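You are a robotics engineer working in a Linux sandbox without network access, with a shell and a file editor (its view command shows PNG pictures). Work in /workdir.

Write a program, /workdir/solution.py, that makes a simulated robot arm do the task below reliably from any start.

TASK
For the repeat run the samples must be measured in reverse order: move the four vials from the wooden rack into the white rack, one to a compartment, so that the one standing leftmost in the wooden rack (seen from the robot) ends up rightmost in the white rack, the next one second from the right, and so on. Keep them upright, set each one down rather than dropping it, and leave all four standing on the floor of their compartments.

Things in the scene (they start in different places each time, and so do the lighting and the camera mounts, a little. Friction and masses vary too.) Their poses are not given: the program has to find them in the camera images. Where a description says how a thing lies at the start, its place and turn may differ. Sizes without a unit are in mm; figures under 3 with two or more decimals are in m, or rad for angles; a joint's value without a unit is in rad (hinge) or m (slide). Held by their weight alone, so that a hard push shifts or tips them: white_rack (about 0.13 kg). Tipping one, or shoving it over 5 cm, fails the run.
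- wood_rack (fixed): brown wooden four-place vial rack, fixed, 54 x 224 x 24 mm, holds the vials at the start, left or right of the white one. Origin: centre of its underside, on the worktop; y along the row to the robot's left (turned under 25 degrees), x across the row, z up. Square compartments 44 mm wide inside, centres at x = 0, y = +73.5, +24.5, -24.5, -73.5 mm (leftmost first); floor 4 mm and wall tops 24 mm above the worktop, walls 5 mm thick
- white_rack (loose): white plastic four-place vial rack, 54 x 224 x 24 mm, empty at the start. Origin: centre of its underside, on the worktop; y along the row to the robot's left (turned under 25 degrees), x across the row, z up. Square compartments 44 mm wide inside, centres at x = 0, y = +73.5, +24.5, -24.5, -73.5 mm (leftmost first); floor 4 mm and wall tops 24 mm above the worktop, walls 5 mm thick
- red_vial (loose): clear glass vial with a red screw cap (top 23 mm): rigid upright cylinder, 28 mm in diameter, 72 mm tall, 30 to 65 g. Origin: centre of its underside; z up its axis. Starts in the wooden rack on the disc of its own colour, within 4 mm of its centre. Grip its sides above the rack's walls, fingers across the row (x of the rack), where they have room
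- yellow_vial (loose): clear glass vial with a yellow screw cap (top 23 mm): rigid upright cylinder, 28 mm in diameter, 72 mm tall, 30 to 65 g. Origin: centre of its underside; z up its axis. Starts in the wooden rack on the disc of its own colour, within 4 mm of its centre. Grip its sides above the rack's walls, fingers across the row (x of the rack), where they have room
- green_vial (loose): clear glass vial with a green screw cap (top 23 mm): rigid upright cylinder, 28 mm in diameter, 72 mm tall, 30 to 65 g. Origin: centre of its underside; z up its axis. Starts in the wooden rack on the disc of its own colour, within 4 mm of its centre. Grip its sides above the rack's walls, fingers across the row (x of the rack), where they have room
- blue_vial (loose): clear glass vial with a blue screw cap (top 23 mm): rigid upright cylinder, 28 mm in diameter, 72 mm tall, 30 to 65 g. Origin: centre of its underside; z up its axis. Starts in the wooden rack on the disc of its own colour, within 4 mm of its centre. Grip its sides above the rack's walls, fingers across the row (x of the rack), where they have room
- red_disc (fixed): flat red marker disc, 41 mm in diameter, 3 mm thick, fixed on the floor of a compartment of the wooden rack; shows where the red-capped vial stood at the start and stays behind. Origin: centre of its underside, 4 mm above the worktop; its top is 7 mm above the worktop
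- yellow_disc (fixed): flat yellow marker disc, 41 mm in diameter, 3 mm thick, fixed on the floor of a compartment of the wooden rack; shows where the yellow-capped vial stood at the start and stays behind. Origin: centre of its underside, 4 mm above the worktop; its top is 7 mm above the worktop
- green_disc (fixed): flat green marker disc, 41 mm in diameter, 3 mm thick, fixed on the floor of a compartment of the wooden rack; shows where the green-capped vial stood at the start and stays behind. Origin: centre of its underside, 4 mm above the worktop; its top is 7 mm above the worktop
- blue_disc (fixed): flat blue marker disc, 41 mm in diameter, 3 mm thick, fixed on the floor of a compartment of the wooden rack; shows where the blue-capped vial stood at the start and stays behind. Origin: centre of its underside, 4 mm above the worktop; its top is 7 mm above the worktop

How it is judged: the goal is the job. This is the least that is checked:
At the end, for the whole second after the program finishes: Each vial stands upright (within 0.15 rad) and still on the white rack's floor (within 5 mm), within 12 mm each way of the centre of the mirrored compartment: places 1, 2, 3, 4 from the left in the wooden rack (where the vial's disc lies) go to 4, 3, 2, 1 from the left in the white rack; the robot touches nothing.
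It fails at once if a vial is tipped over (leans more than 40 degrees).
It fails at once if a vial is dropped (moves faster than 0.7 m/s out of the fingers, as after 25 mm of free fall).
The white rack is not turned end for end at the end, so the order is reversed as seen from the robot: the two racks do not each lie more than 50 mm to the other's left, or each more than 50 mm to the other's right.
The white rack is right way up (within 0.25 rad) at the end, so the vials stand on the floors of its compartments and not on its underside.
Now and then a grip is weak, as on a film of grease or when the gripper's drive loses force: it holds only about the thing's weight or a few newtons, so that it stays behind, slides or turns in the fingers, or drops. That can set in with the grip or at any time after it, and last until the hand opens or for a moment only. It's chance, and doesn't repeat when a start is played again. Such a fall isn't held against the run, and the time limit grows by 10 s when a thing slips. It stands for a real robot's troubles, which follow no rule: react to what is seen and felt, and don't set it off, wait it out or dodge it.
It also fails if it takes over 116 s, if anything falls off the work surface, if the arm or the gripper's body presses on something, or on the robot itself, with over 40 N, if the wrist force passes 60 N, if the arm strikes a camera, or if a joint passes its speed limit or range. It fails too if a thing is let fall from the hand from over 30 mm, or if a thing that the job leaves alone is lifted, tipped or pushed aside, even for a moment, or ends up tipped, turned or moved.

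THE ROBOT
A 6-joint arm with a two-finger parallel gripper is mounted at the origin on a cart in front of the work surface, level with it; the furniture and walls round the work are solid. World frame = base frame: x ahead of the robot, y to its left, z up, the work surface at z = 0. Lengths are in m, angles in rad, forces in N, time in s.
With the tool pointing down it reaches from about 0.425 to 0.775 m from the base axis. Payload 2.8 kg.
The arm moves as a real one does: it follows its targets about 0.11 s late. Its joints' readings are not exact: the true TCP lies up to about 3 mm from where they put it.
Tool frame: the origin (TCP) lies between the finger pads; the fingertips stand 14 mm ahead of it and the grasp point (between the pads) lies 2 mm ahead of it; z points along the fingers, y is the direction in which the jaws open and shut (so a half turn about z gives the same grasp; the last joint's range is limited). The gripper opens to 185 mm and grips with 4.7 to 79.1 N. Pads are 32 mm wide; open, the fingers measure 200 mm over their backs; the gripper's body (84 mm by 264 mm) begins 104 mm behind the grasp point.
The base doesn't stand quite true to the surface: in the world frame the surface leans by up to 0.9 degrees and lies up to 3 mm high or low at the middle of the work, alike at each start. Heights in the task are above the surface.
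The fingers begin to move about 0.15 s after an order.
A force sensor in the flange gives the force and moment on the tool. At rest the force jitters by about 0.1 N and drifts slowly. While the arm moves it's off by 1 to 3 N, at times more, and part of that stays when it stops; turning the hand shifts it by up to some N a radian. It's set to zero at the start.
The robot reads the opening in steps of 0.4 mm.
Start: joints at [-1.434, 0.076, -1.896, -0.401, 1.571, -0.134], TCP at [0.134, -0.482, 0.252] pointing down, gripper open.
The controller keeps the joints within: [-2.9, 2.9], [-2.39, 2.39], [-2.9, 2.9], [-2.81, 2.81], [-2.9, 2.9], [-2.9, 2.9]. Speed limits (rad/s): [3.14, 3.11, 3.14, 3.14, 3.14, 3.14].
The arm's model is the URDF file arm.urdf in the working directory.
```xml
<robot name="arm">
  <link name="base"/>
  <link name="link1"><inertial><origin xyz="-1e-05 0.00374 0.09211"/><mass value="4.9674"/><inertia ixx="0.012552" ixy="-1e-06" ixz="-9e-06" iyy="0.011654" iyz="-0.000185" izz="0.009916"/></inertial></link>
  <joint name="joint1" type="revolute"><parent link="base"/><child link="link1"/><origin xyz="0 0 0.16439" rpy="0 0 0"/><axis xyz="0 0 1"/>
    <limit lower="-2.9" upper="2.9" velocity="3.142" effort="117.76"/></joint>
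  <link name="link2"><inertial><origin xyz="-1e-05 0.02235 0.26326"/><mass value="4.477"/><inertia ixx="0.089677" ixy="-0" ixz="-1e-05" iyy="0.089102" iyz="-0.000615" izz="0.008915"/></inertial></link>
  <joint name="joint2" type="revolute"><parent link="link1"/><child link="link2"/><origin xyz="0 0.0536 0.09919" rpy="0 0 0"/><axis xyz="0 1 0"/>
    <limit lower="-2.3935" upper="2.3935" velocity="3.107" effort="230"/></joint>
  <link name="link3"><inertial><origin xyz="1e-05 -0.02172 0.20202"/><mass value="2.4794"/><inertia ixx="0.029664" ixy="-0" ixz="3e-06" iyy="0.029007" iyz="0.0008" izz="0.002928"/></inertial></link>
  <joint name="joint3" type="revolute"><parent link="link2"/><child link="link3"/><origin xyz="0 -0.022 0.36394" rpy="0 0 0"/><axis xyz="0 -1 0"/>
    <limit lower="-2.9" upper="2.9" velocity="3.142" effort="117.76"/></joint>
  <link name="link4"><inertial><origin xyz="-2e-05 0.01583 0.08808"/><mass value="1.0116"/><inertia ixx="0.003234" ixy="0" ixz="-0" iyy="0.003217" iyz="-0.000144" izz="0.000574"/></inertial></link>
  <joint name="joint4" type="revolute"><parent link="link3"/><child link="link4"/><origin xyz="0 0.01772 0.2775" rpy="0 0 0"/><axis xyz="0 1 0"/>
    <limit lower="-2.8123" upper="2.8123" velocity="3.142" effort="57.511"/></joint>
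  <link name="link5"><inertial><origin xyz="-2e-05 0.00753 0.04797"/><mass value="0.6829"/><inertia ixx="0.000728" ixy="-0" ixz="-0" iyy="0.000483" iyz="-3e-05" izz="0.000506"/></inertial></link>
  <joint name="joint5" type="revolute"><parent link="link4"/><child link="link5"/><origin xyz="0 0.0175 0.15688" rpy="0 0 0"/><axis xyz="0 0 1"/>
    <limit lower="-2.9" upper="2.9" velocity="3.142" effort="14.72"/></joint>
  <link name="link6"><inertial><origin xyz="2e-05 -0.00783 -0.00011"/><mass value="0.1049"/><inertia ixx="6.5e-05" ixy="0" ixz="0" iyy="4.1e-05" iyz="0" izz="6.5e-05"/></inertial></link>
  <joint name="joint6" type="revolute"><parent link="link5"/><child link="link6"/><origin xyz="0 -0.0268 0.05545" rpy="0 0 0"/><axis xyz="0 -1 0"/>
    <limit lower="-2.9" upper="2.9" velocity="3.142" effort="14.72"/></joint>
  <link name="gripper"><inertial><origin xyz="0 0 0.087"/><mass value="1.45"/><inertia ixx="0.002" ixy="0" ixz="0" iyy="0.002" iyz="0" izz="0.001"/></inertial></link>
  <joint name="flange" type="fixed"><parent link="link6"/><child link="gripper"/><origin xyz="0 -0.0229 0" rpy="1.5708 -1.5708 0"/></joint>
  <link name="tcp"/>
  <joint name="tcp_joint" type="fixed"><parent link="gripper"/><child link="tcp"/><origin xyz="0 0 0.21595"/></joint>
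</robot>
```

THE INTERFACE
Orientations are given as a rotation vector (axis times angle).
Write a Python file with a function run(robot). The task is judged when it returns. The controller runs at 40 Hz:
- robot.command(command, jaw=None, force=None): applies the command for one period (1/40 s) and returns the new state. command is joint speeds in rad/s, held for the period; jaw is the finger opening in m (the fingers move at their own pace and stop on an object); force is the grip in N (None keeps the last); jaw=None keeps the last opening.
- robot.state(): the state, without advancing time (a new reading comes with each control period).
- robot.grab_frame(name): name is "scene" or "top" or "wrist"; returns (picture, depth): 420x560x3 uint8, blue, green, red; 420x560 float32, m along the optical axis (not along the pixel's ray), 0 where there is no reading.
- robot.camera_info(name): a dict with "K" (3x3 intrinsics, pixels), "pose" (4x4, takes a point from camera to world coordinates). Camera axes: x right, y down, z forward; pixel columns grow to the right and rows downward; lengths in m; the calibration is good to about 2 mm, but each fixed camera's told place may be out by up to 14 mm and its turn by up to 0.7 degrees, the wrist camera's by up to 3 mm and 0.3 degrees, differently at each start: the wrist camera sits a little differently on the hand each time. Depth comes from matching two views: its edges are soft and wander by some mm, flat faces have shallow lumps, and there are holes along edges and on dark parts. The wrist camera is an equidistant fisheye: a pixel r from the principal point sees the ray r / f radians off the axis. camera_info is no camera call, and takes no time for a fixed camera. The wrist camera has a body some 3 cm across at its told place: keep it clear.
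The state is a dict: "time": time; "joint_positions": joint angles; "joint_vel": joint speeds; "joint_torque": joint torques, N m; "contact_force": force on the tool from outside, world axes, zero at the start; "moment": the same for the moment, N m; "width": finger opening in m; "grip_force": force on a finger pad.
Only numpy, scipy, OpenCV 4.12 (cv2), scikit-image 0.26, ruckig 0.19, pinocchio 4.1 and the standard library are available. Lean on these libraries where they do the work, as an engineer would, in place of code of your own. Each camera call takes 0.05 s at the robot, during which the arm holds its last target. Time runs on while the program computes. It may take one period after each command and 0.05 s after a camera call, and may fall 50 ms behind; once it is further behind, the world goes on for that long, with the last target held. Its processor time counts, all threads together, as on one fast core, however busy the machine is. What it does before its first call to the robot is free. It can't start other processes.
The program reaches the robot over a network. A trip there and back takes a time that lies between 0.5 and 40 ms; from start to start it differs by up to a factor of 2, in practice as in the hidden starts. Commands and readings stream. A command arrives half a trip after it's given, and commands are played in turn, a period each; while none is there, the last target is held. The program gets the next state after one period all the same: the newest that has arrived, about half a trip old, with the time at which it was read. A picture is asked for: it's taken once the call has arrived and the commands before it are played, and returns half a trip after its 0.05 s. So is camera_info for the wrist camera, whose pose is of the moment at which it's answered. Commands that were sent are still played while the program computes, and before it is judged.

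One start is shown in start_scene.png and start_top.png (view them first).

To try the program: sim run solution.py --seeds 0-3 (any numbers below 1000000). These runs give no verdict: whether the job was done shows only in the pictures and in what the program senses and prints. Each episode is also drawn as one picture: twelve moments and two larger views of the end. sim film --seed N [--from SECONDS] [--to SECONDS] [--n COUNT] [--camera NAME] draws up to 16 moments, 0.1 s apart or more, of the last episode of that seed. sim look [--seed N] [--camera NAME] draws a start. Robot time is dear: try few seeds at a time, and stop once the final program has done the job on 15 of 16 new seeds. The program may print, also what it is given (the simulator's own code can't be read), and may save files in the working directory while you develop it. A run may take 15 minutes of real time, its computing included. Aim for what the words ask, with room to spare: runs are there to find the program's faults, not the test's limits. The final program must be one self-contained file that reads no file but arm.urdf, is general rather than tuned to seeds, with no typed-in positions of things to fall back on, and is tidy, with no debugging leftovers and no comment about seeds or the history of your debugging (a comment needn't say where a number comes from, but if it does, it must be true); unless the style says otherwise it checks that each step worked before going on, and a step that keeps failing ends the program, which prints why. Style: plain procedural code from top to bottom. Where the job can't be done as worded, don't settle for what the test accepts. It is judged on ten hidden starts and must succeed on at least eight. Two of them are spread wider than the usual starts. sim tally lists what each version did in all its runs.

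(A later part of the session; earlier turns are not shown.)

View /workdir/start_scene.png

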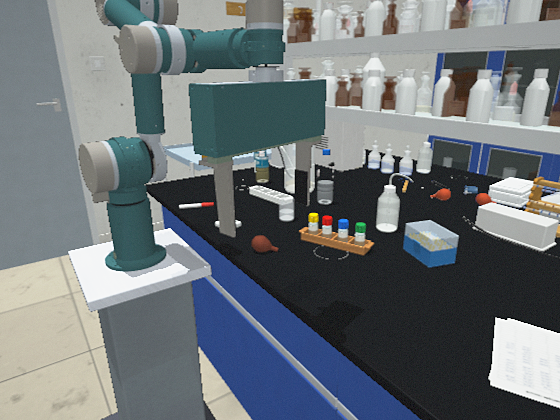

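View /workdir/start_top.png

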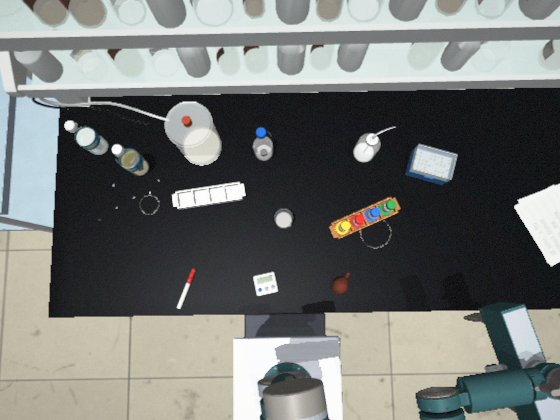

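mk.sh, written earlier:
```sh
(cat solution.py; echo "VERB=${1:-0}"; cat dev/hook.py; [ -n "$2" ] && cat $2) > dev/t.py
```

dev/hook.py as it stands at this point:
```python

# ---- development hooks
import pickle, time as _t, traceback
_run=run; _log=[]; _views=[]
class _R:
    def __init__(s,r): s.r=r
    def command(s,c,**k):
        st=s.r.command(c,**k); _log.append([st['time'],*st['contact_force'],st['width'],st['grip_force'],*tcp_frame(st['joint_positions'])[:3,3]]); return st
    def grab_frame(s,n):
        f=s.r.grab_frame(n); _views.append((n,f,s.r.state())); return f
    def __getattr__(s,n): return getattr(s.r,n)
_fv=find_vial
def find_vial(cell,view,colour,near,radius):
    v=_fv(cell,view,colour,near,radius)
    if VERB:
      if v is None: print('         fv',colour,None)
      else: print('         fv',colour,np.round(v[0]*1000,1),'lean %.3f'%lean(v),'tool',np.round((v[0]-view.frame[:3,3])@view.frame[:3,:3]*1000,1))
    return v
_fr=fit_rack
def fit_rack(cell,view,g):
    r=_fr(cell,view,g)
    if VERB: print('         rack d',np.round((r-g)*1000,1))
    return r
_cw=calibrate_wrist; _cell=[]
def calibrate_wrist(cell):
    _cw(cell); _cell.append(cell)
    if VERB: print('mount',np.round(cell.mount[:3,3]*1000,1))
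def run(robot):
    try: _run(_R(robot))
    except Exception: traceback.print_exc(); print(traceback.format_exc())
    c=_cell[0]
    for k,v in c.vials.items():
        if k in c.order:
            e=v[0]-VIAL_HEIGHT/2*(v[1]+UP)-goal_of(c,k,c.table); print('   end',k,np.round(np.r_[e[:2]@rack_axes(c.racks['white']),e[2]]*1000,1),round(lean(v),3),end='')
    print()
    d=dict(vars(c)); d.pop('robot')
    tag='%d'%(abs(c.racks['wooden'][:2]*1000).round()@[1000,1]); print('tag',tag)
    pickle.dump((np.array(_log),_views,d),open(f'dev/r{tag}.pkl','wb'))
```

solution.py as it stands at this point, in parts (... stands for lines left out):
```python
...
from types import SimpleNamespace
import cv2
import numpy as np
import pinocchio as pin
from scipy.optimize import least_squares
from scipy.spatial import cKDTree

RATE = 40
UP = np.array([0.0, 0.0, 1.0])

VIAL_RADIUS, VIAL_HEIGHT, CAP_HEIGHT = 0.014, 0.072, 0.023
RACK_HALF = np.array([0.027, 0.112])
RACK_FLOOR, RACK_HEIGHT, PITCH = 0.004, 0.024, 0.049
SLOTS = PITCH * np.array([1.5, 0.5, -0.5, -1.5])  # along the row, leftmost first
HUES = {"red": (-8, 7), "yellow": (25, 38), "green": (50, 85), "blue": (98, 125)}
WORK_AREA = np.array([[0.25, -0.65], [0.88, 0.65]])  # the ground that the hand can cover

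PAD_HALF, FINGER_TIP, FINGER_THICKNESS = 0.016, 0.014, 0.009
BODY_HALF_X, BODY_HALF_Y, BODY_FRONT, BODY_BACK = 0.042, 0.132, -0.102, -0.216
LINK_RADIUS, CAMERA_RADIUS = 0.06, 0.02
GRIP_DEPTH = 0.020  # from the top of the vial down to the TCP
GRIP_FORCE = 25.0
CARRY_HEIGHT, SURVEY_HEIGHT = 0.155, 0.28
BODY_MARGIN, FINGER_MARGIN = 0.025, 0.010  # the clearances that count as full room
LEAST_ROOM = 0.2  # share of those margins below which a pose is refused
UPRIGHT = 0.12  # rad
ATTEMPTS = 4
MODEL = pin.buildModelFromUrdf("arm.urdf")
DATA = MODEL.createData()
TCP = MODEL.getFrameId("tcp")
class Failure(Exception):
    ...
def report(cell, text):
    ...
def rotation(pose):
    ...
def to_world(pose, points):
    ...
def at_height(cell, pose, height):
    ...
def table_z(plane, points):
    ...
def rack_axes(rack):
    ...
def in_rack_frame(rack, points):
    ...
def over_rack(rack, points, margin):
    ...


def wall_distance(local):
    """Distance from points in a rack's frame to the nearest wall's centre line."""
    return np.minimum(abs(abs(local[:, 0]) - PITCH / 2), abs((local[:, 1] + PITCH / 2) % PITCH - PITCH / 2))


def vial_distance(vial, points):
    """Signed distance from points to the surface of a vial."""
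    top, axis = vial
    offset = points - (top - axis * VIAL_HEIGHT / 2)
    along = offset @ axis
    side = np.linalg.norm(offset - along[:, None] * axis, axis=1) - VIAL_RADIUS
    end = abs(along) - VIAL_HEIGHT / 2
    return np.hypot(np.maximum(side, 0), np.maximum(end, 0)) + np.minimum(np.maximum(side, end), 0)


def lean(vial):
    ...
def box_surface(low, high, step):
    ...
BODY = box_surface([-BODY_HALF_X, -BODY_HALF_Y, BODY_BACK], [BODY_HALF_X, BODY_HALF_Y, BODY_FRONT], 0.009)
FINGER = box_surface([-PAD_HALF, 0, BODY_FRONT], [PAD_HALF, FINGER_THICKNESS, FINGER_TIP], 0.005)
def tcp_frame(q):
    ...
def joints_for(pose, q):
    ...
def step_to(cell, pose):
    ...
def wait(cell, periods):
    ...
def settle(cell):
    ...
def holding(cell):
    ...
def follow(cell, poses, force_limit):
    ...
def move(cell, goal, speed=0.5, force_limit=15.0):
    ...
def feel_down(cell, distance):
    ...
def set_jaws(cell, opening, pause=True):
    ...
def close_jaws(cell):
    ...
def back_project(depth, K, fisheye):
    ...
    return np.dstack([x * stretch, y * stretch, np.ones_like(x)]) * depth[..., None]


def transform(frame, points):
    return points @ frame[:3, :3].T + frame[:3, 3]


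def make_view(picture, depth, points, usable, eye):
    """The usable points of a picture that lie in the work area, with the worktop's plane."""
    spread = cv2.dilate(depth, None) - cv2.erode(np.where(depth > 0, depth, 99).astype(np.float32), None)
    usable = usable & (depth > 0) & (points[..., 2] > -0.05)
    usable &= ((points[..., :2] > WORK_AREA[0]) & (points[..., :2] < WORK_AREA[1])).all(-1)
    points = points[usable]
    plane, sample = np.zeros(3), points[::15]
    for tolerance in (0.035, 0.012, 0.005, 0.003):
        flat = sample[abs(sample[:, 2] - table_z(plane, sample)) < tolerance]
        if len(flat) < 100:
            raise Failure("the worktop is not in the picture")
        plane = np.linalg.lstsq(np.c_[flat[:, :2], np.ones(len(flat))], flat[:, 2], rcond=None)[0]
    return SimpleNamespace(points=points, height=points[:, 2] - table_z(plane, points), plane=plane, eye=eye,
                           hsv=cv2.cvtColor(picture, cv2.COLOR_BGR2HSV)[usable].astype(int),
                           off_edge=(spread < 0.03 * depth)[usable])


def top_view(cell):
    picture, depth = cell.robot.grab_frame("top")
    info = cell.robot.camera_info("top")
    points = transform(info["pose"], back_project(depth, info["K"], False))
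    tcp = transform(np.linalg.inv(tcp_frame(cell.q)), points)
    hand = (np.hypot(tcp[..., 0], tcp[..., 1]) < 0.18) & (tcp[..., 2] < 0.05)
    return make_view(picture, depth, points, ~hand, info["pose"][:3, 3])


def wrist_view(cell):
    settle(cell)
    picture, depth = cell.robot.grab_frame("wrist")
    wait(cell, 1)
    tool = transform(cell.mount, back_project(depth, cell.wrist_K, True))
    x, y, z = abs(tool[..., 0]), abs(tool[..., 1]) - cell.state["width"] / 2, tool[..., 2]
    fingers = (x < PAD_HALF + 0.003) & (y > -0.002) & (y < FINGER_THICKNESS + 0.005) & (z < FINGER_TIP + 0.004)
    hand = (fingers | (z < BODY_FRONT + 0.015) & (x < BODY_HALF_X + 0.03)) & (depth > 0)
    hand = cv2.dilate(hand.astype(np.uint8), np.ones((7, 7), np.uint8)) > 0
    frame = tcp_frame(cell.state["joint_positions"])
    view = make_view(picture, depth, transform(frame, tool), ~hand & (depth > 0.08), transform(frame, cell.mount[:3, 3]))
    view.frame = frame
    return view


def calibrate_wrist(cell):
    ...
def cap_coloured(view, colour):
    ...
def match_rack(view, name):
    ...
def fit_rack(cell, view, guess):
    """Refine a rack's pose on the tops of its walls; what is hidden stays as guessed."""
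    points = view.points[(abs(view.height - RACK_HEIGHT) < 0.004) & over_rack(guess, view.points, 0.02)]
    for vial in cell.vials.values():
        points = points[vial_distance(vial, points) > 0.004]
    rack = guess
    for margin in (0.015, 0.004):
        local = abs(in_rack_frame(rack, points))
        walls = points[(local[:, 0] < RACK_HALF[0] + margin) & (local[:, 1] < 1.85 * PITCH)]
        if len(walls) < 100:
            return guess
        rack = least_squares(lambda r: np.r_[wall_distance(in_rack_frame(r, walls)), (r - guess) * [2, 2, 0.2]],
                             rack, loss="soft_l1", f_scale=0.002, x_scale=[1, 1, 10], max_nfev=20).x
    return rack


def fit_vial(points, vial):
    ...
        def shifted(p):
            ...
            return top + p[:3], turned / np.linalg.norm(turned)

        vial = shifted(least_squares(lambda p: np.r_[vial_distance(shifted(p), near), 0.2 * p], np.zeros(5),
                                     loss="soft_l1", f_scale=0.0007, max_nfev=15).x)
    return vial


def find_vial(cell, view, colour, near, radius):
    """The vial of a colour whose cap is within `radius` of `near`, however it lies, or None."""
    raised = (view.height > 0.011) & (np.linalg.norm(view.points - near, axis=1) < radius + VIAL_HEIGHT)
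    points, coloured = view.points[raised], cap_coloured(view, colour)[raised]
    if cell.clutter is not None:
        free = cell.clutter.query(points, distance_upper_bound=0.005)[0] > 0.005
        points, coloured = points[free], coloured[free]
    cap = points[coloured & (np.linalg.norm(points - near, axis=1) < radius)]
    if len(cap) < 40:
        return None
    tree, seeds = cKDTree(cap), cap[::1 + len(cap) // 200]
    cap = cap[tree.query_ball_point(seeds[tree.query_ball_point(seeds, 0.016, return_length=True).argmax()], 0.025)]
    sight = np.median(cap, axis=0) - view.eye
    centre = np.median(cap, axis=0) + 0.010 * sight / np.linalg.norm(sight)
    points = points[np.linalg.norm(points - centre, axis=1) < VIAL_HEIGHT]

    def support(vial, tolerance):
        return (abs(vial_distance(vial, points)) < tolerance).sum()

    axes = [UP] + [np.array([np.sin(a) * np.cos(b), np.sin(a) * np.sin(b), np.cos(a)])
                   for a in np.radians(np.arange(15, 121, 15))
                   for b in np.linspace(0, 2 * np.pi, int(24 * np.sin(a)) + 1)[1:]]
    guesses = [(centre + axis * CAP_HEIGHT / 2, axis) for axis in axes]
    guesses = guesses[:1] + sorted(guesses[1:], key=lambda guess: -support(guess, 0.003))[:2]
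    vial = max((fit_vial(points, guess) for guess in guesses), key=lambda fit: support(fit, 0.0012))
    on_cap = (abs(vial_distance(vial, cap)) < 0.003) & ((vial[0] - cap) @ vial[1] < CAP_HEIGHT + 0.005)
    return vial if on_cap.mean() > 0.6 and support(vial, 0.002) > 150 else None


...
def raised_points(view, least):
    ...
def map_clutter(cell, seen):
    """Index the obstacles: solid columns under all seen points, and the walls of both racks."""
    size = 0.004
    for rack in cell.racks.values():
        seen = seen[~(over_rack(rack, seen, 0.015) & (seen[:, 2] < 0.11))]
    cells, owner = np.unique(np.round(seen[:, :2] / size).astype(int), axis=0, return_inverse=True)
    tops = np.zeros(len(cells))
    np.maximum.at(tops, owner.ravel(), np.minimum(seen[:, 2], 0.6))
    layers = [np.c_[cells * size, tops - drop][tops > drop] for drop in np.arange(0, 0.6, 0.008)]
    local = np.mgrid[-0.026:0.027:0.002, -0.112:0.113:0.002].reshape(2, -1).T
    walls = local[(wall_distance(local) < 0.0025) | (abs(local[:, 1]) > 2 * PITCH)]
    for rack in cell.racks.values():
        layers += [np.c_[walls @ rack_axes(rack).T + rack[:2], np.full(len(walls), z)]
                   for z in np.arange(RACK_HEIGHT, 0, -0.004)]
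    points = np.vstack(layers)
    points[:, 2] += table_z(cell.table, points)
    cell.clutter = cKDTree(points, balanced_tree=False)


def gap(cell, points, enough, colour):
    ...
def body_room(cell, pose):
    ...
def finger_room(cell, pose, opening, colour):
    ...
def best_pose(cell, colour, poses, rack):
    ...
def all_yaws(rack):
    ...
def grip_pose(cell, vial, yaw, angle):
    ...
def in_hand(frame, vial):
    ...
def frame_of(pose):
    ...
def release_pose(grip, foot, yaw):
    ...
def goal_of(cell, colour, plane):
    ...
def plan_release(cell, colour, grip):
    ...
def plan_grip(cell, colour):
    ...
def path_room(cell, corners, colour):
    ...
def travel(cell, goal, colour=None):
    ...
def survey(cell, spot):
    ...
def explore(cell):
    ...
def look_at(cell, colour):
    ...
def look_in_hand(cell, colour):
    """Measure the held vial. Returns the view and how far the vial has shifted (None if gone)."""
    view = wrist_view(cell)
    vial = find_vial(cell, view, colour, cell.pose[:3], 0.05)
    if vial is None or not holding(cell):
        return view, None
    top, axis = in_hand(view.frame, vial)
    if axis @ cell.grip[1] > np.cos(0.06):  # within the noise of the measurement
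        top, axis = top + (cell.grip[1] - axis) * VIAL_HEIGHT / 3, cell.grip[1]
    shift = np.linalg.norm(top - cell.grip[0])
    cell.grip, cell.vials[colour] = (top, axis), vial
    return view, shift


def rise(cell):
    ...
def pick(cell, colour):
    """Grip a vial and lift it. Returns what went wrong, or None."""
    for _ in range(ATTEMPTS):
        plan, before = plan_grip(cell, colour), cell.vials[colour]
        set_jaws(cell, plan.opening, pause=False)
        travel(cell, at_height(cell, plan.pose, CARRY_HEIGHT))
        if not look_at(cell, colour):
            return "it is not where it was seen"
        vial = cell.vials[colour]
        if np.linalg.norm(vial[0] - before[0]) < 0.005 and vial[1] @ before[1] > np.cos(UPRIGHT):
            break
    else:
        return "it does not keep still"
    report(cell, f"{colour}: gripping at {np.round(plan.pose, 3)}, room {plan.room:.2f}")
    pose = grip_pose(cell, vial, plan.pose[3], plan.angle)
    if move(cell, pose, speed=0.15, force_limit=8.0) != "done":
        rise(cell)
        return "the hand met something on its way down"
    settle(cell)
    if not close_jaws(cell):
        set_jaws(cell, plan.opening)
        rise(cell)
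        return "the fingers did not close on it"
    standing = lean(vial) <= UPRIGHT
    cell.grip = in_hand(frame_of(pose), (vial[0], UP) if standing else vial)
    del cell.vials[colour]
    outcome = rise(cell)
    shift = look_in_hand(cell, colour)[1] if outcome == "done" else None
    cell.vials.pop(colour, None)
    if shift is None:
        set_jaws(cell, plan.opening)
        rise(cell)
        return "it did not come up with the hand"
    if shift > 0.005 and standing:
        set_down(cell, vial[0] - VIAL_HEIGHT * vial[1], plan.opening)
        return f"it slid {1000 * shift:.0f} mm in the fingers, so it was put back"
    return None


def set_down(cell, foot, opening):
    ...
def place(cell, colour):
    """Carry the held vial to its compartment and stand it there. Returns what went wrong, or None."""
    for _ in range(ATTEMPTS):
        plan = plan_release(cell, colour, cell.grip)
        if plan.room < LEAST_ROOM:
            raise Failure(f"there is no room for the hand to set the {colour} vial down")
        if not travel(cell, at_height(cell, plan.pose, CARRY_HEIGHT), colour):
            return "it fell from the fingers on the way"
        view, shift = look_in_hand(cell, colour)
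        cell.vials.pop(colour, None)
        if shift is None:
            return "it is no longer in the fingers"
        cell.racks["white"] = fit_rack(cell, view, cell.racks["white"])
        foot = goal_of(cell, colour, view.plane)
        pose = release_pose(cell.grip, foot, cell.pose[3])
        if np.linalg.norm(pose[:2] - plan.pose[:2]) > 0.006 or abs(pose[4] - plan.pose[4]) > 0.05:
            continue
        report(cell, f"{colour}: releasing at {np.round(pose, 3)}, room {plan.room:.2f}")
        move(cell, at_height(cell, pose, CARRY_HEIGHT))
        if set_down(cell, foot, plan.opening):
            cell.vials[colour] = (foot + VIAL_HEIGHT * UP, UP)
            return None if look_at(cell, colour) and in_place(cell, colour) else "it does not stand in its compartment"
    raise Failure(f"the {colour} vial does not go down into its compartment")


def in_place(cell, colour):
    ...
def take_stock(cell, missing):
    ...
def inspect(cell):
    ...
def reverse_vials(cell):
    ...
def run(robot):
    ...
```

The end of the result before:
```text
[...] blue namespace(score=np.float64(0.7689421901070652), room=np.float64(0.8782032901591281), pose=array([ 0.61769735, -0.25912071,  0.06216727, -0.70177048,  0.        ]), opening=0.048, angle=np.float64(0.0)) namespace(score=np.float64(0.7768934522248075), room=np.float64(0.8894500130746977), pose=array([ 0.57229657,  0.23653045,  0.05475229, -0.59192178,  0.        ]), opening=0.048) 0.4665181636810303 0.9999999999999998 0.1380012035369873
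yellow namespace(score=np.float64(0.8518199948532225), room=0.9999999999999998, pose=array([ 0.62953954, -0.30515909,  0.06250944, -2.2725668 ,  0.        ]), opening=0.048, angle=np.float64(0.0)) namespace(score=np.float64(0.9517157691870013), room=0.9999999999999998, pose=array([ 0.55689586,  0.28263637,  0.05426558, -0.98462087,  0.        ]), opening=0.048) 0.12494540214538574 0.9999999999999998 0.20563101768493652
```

```bash
cd /workdir; python3 - <<'E'
s=open('solution.py').read()
s=s.replace('''    if vial is None or not holding(cell):
        return view, None
''','''    if not holding(cell):
        return view, None
    if vial is None:
        return view, 0.0
''').replace('''    cell.grip, cell.vials[colour] = (top, axis), vial
''','''    cell.grip = top, axis
''').replace('''    outcome = rise(cell)
    shift = look_in_hand(cell, colour)[1] if outcome == "done" else None
    cell.vials.pop(colour, None)
    if shift is None:
        set_jaws(cell, plan.opening)
        rise(cell)
        return "it did not come up with the hand"
    if shift > 0.005 and standing:
        set_down(cell, vial[0] - VIAL_HEIGHT * vial[1], plan.opening)
''','''    outcome = rise(cell)
    if outcome == "contact":
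        raise Failure(f"the {colour} vial is caught on something")
    shift = look_in_hand(cell, colour)[1] if outcome == "done" else None
    if shift is None:
        set_jaws(cell, plan.opening)
        rise(cell)
        return "it did not come up with the hand"
    if shift > 0.005 and standing and set_down(cell, vial[0] - VIAL_HEIGHT * vial[1], plan.opening):
''').replace('''        view, shift = look_in_hand(cell, colour)
        cell.vials.pop(colour, None)
''','''        view, shift = look_in_hand(cell, colour)
''')
open('solution.py','w').write(s)
E
sh dev/mk.sh 1; sim run dev/t.py --seeds 9
```

```text
seed 9: ran (17.46 s, 1.92 s of it while the program computed)
  peaks (forces smoothed over 0.04 s; joint_speed as a share of its limit): {'wrist_N': 8.2, 'joint_speed': 0.46}
  printed:
    mount [  81.7    6.2 -196.4]
             rack d [-2.8 -3.  42.7]
       2.9 s  wooden rack at [ 0.6132 -0.235   0.2173]
             rack d [ -0.5  -2.6 -19.9]
       5.1 s  white rack at [0.5795 0.2134 0.3292]
             fv red [ 599.8 -160.9   81.8] lean 0.022 tool [-21.8 -45.2 198.6]
             fv yellow [ 629.5 -305.4   83.3] lean 0.021 tool [122.7 -75.  197.4]
             fv green [ 607.5 -223.9   69. ] lean 1.565 tool [ 41.2 -52.9 211.5]
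             fv blue [ 613.3 -248.6   69.4] lean 1.583 tool [ 65.9 -58.8 211.1]
       5.1 s  vials from the left: red, green, blue, yellow
             fv red [ 598.8 -160.3   81.4] lean 0.022 tool [-0.6  1.  77.9]
       7.7 s  red: gripping at [ 0.599 -0.161  0.062 -1.484  0.   ], room 0.89
             fv red [ 598.7 -159.2  175.3] lean 0.020 tool [ -1.4  -0.6 -18.5]
             fv red [603.3 143.3 175.5] lean 0.028 tool [ -1.7  -0.4 -18.5]
             rack d [ 2.8 -0.2 -1.3]
      12.4 s  red: releasing at [ 0.607  0.144  0.057 -0.064  0.   ], room 1.00
      14.7 s  set down: contact, -1.0 mm from the expected height
             fv red [608.4 144.1  76.6] lean 0.017 tool [ 2.  -0.7 77.9]
      16.1 s  red: in place
      16.1 s  stopped: there is no room for the hand to move the green vial
       end yellow [-123.  -580.     8.4] 0.021   end green [-110.2 -362.    28.9] 1.565   end blue [-121.6 -507.6   30.5] 1.583   end red [ 2.6 -0.9  0.3] 0.017
    tag 613235
seed 9 drawn, picture: /workdir/pics/film_3_9.png
1 run
```

```bash
cd /workdir; python3 - <<'E'
s=open('solution.py').read()
s=s.replace('''def make_view(picture, depth, points, usable, eye):''','''def make_view(picture, depth, points, usable):''').replace("plane=plane, eye=eye,","plane=plane,").replace('~hand, info["pose"][:3, 3])','~hand)')
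s=s.replace('''~hand & (depth > 0.08), transform(frame, cell.mount[:3, 3]))
    view.frame = frame
''','''~hand & (depth > 0.08))
    view.frame, view.camera, view.depth = frame, frame @ cell.mount, depth
''')
s=s.replace('''def find_vial(cell''','''def seen_through(cell, view, vial):
    """The share of a vial's axis behind which the wrist camera sees something, as if it were not there."""
    core = vial[0] - np.linspace(0.004, VIAL_HEIGHT - 0.004, 16)[:, None] * vial[1]
    x, y, z = transform(np.linalg.inv(view.camera), core).T
    radius = np.maximum(np.hypot(x, y), 1e-9)
    scale = np.arctan2(radius, z) / radius
    u, v = np.round(cell.wrist_K[:2] @ [x * scale, y * scale, np.ones_like(z)]).astype(int)
    inside = (u >= 0) & (u < view.depth.shape[1]) & (v >= 0) & (v < view.depth.shape[0])
    return (view.depth[v[inside], u[inside]] > z[inside] + 0.003).sum() / len(z)


def find_vial(cell''')
s=s.replace("view.eye","view.camera[:3, 3]")
s=s.replace('''        return (abs(vial_distance(vial, points)) < tolerance).sum()
''','''        return (abs(vial_distance(vial, points)) < tolerance).sum() * max(0, 1 - 5 * seen_through(cell, view, vial))
''')
s=s.replace('''    points = view.points[(abs(view.height - RACK_HEIGHT) < 0.004) & over_rack(guess, view.points, 0.02)]
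    for vial in cell.vials.values():
        points = points[vial_distance(vial, points) > 0.004]
''','''    keep = np.flatnonzero((view.height > 0.011) & (view.height < RACK_HEIGHT + 0.004) & over_rack(guess, view.points, 0.02))
    for vial in cell.vials.values():
        keep = keep[vial_distance(vial, view.points[keep]) > 0.003]
    points = np.c_[view.points[keep, :2], view.height[keep]]
''').replace('''        rack = least_squares(lambda r: np.r_[wall_distance(in_rack_frame(r, walls)), (r - guess) * [2, 2, 0.2]],
                             rack, loss="soft_l1", f_scale=0.002, x_scale=[1, 1, 10], max_nfev=20).x
''','''
        def misfit(pose):
            sides = wall_distance(in_rack_frame(pose, walls)) - WALL / 2
            return np.r_[corner_distance(sides, walls[:, 2] - RACK_HEIGHT), (pose - guess) * [2, 2, 0.2]]

        rack = least_squares(misfit, rack, loss="cauchy", f_scale=margin / 4, x_scale=[1, 1, 10], max_nfev=20).x
''').replace('''def vial_distance(vial''','''def corner_distance(side, end):
    """Signed distance to a solid, from the signed distances to two of its faces at right angles."""
    return np.hypot(np.maximum(side, 0), np.maximum(end, 0)) + np.minimum(np.maximum(side, end), 0)


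def vial_distance(vial''').replace('''    end = abs(along) - VIAL_HEIGHT / 2
    return np.hypot(np.maximum(side, 0), np.maximum(end, 0)) + np.minimum(np.maximum(side, end), 0)
''','''    return corner_distance(side, abs(along) - VIAL_HEIGHT / 2)
''').replace("RACK_HEIGHT, PITCH = 0.004, 0.024, 0.049","RACK_HEIGHT, WALL, PITCH = 0.004, 0.024, 0.005, 0.049").replace("(local) < 0.0025","(local) < WALL / 2").replace("on the tops of its walls","on its walls")
open('solution.py','w').write(s)
E
cat > dev/rep.py <<'E'
import sys;sys.path[:0]=['.','dev']
import time,pickle,numpy as np,solution as S,cv2
from types import SimpleNamespace as N
np.set_printoptions(precision=1,suppress=True,linewidth=160)
def load(tag):
    log,views,d=pickle.load(open(f'dev/r{tag}.pkl','rb'));c=N(**d)
    class R:
        def grab_frame(s,n):return s.cur[1]
        def command(s,*a,**k):return s.cur[2]
    c.robot=R()
    def view(i): c.robot.cur=views[i];return S.wrist_view(c)
    return log,views,c,view
def sheet(views,idx,n=4):
    ims=[views[i][1][0].copy() for i in idx]
    for i,im in zip(idx,ims): cv2.putText(im,'%d t=%.1f'%(i,views[i][2]['time']),(5,410),0,.7,(0,255,255),2)
    ims+=[ims[0]*0]*(-len(ims)%n);cv2.imwrite('m.png',np.vstack([np.hstack(ims[i:i+n]) for i in range(0,len(ims),n)]))
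if __name__=='__main__':
    log,views,c,view=load(sys.argv[1]);c.vials={}
    for i in range(2,len(views)):
        v=view(i)
        for n,r in c.racks.items(): print(i,n,S.fit_rack(c,v,r+[.003,.003,.01])*1000)
        for k in S.HUES:
            x=S.find_vial(c,v,k,np.array([.6,0,.08]),.4)
            if x: print('   ',k,x[0]*1000,S.lean(x)*57)
    sheet(views,range(2,len(views)),3)
    np.set_printoptions(precision=4)
    print(log[(log[:,0]>13.6)&(log[:,0]<15.2)])
    print(log[(log[:,0]>8.8)&(log[:,0]<9.9)][::2])
E
OMP_NUM_THREADS=1 python3 dev/rep.py 613235
```

View /workdir/m.png

```text
2 wooden [ 613.8 -234.7  216.9]
2 white [585.3 216.2 337.9]
    red [ 599.7 -160.9   81.8] 1.2772494277366577
    yellow [ 629.5 -305.4   83.3] 1.2077213634924044
    green [ 608.  -212.2   81.9] 1.0986301454701621
    blue [ 618.2 -259.9   82.5] 0.5159312705663714
3 wooden [ 616.2 -232.   227.3]
3 white [580.2 213.8 329.8]
4 wooden [ 613.5 -233.8  216.7]
4 white [585.3 216.2 337.9]
    red [ 598.7 -160.3   81.3] 1.1294242683243576
    yellow [ 629.  -305.6   82.9] 0.5398498661285955
    green [ 607.7 -210.6   81.9] 1.690688786516558
    blue [ 617.8 -260.4   82.3] 1.0500350502121059
5 wooden [ 613.5 -233.9  216. ]
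5 white [585.3 216.2 337.9]
    red [ 598.6 -159.2  175.2] 1.119807129780736
    yellow [ 629.1 -305.7   83. ] 0.2953972875440811
    green [ 606.6 -210.5   81.9] 1.5005620359462546
    blue [ 618.1 -260.7   82.4] 1.3759723881785857
6 wooden [ 616.5 -230.5  211. ]
6 white [581.2 213.8 328.8]
    red [603.3 143.3 175.6] 1.5797735609211245
    green [ 606.  -210.9   75.9] 0.45378217128376747
    blue [718.9  64.5 204.5] 30.927680086946506
7 wooden [ 612.6 -231.8  213.2]
7 white [581.5 213.9 330.2]
    red [608.2 144.1  76.5] 0.9558635829804214
    green [ 605.2 -210.7   74.1] 1.821186561726524
    blue [719.2  65.  205.3] 32.18113199147214
[[13.6167 -0.8762  2.0893 -1.5276  0.0273 24.9754  0.6075  0.1437  0.0664]
 [13.6417 -0.7893  1.837  -1.0628  0.0273 24.9757  0.6075  0.1437  0.0651]
 [13.6667 -0.8653  2.0974 -1.1364  0.0273 24.9756  0.6075  0.1437  0.0641]
 [13.6917 -0.7215  1.8828 -1.3587  0.0273 24.9757  0.6075  0.1437  0.0634]
 [13.7167 -0.6615  1.6417 -1.1125  0.0273 24.9755  0.6076  0.1437  0.0628]
 [13.7417 -0.7861  1.7728 -1.4201  0.0273 24.9755  0.6076  0.1437  0.0625]
 [13.7667 -0.7612  1.5083 -1.2283  0.0273 24.9755  0.6077  0.1437  0.0623]
 [13.7917 -0.9698  1.6424 -1.0542  0.0273 24.9756  0.6078  0.1437  0.0623]
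 [13.8167 -1.034   1.8289 -0.8352  0.0273 24.9759  0.6079  0.1437  0.0624]
 [13.8417 -0.8996  1.7739 -0.6407  0.0273 24.9757  0.608   0.1437  0.0625]
 [13.8667 -0.707   1.9167 -0.7161  0.0273 24.9756  0.608   0.1437  0.0625]
 [13.8917 -0.869   1.6275 -0.6952  0.0273 24.9757  0.6081  0.1437  0.0626]
 [13.9167 -0.5545  1.3783 -0.713   0.0273 24.9755  0.6081  0.1437  0.0626]
 [13.9417 -0.7357  2.0012 -0.9883  0.0273 24.9758  0.6081  0.1437  0.0626]
 [13.9667 -0.743   1.7577 -0.7551  0.0273 24.9758  0.6081  0.1437  0.0626]
 [13.9917 -0.8631  1.9202 -0.6274  0.0273 24.9757  0.6081  0.1437  0.0626]
 [14.0167 -1.0078  1.9564 -0.339   0.0273 24.9756  0.6082  0.1438  0.0626]
 [14.0417 -0.8591  1.9605 -0.5558  0.0273 24.9758  0.6082  0.1438  0.0625]
 [14.0667 -1.0248  1.6561 -0.624   0.0273 24.9758  0.6082  0.1438  0.0622]
 [14.0917 -0.9973  1.9769 -0.6453  0.0273 24.9757  0.6082  0.1438  0.062 ]
 [14.1167 -1.0893  2.0997 -0.636   0.0273 24.9757  0.6081  0.1437  0.0616]
 [14.1417 -0.9246  2.1099 -0.2736  0.0273 24.9759  0.6081  0.1437  0.0613]
 [14.1667 -1.0494  1.7484 -1.059   0.0273 24.9755  0.608   0.1437  0.0609]
 [14.1917 -0.824   2.29   -0.9273  0.0273 24.9756  0.6079  0.1437  0.0605]
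 [14.2167 -0.6829  2.043  -0.9606  0.0273 24.976   0.6079  0.1437  0.0602]
 [14.2417 -0.8471  1.9349 -1.0052  0.0273 24.9755  0.6078  0.1437  0.0599]
 [14.2667 -1.0719  2.2875 -0.8301  0.0273 24.9757  0.6078  0.1437  0.0596]
 [14.2917 -0.7014  1.8913 -1.0219  0.0273 24.9757  0.6078  0.1437  0.0593]
 [14.3167 -0.6757  2.2144 -0.8879  0.0273 24.9757  0.6078  0.1437  0.059 ]
 [14.3417 -0.2463  2.1364 -1.0873  0.0273 24.9755  0.6078  0.1437  0.0587]
 [14.3667 -0.766   1.8362 -0.9228  0.0273 24.9758  0.6078  0.1437  0.0584]
 [14.3917 -0.5436  1.9643 -1.1577  0.0273 24.9755  0.6078  0.1437  0.0582]
 [14.4167 -0.5282  1.9704 -1.0291  0.0273 24.9755  0.6078  0.1437  0.0579]
 [14.4417 -0.5426  1.6067 -0.6121  0.0273 24.9759  0.6078  0.1437  0.0577]
 [14.4667 -0.8203  1.8191 -0.9385  0.0273 24.9757  0.6078  0.1437  0.0574]
 [14.4917 -1.0179  1.1692  2.6004  0.0273 24.9756  0.6079  0.1437  0.0573]
 [14.5167 -1.7241  1.372   3.8133  0.0273 24.9737  0.6081  0.1437  0.0573]
 [14.5417 -2.0752  1.5854  5.43    0.0273 24.9721  0.6083  0.1438  0.0573]
 [14.5667 -2.6133  1.508   7.2504  0.0273 24.9721  0.6085  0.1438  0.0573]
 [14.5917 -2.9374  1.4407  8.4337  0.0273 24.972   0.6086  0.1438  0.0573]
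 [14.6167 -2.8547  1.4372  8.1261  0.0273 24.972   0.6087  0.1438  0.0573]
 [14.6417 -2.857   1.6408  8.1368  0.0273 24.9716  0.6087  0.1438  0.0573]
 [14.6667 -2.6303  1.3849  7.7444  0.0273 24.9716  0.6087  0.1438  0.0573]
 [14.6917 -2.7807  1.5052  7.8481  0.0273 24.9716  0.6087  0.1438  0.0573]
 [14.7167 -3.0063  1.3834  7.9442  0.0273 24.9717  0.6087  0.1438  0.0573]
 [14.7417 -2.81    1.4077  7.9453  0.0273 24.9716  0.6087  0.1438  0.0573]
 [14.7667 -2.7937  1.501   7.9606  0.0273 24.9716  0.6087  0.1438  0.0573]
 [14.7917 -2.6992  1.6314  7.7691  0.0273 24.9717  0.6087  0.1438  0.0573]
 [14.8167 -2.9063  1.6773  8.0549  0.0273 24.9716  0.6087  0.1438  0.0573]
 [14.8417 -2.0455  2.1472  5.6148  0.0277  6.0464  0.6087  0.1438  0.0573]
 [14.8667 -1.2655  1.5737 -1.5884  0.0295  0.      0.6085  0.1438  0.057 ]
 [14.8917 -0.654   2.2365  0.8439  0.0327  0.      0.6085  0.1438  0.0571]
 [14.9167 -0.7641  2.1745 -0.3635  0.0366  0.      0.6085  0.1438  0.0571]
 [14.9417 -0.569   1.9421 -0.2724  0.0405  0.      0.6085  0.1438  0.0571]
 [14.9667 -0.405   2.0566  0.3847  0.0437  0.      0.6085  0.1438  0.0571]
 [14.9917 -1.0391  1.9561 -0.7281  0.0454  0.      0.6085  0.1438  0.057 ]
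 [15.0167 -0.6206  2.3074  0.516   0.0465  0.      0.6085  0.1438  0.0571]
 [15.0417 -0.5642  2.0764 -0.0848  0.0472  0.      0.6085  0.1438  0.0571]
 [15.0667 -0.7968  2.3117 -0.1867  0.0476  0.      0.6083  0.1438  0.0569]
 [15.0917 -0.6553  2.3462 -0.4525  0.0476  0.      0.6082  0.1438  0.0568]
 [15.1167 -0.9454  2.242   0.0842  0.0479  0.      0.6081  0.1437  0.0567]
 [15.1417 -0.2453  2.3891  0.2289  0.0479  0.      0.6079  0.1437  0.0566]
 [15.1667  0.2062  2.0357  0.3459  0.0479  0.      0.6076  0.1437  0.0564]
 [15.1917 -0.7613  1.9382 -0.6302  0.0479  0.      0.6071  0.1436  0.0561]]
[[ 8.8167 -0.3472 -0.5101 -0.6797  0.0479  0.      0.5995 -0.1612  0.0694]
 [ 8.8667  0.045  -0.627  -1.2549  0.0479  0.      0.5994 -0.1611  0.0663]
 [ 8.9167 -0.0609 -0.5045 -0.5721  0.0479  0.      0.5993 -0.1611  0.0642]
 [ 8.9667 -0.3236 -0.4664 -0.841   0.0479  0.      0.5993 -0.1611  0.0629]
 [ 9.0167 -0.4006 -0.3336 -0.5374  0.0479  0.      0.5993 -0.1611  0.0625]
 [ 9.0667 -0.46   -0.5651 -0.157   0.0479  0.      0.5995 -0.1612  0.0625]
 [ 9.1167 -0.3242 -0.5864  0.145   0.0479  0.      0.5996 -0.1612  0.0626]
 [ 9.1667 -0.436  -0.5208  0.2155  0.0479  0.      0.5996 -0.1612  0.0626]
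 [ 9.2167 -0.5135 -0.6983  0.2016  0.0479  0.      0.5996 -0.1612  0.0626]
 [ 9.2667 -0.3817 -0.6723 -0.1129  0.0479  0.      0.5995 -0.1612  0.0625]
 [ 9.3167 -0.2374 -0.2665  0.0204  0.0458  0.      0.5994 -0.1612  0.0625]
 [ 9.3667 -0.1577 -0.5713 -0.0962  0.0391  0.      0.5994 -0.1611  0.0624]
 [ 9.4167 -0.2892 -0.3779 -0.2763  0.0305  0.      0.5994 -0.1611  0.0624]
 [ 9.4667  0.094  -0.4823 -0.3218  0.0273 24.975   0.5994 -0.1611  0.0624]
 [ 9.5167 -0.3672 -0.5278  0.1388  0.0273 24.9742  0.5994 -0.1611  0.0624]
 [ 9.5667  0.1194 -0.7744  0.1188  0.0273 24.974   0.5994 -0.1611  0.0624]
 [ 9.6167 -0.0752 -0.4354  0.0576  0.0273 24.9736  0.5994 -0.1611  0.0624]
 [ 9.6667  0.0301 -0.7202 -0.0628  0.0273 24.9738  0.5994 -0.1611  0.0624]
 [ 9.7167  0.2436 -0.7829 -0.8404  0.0273 24.9757  0.5992 -0.1611  0.0624]
 [ 9.7667  0.0131 -0.5371 -2.0699  0.0273 24.9754  0.5976 -0.1605  0.063 ]
 [ 9.8167 -0.6974 -0.6057 -3.2113  0.0273 24.9755  0.5955 -0.1596  0.0659]
 [ 9.8667 -0.2831 -1.102  -2.2778  0.0273 24.9757  0.5946 -0.1593  0.0723]]
```

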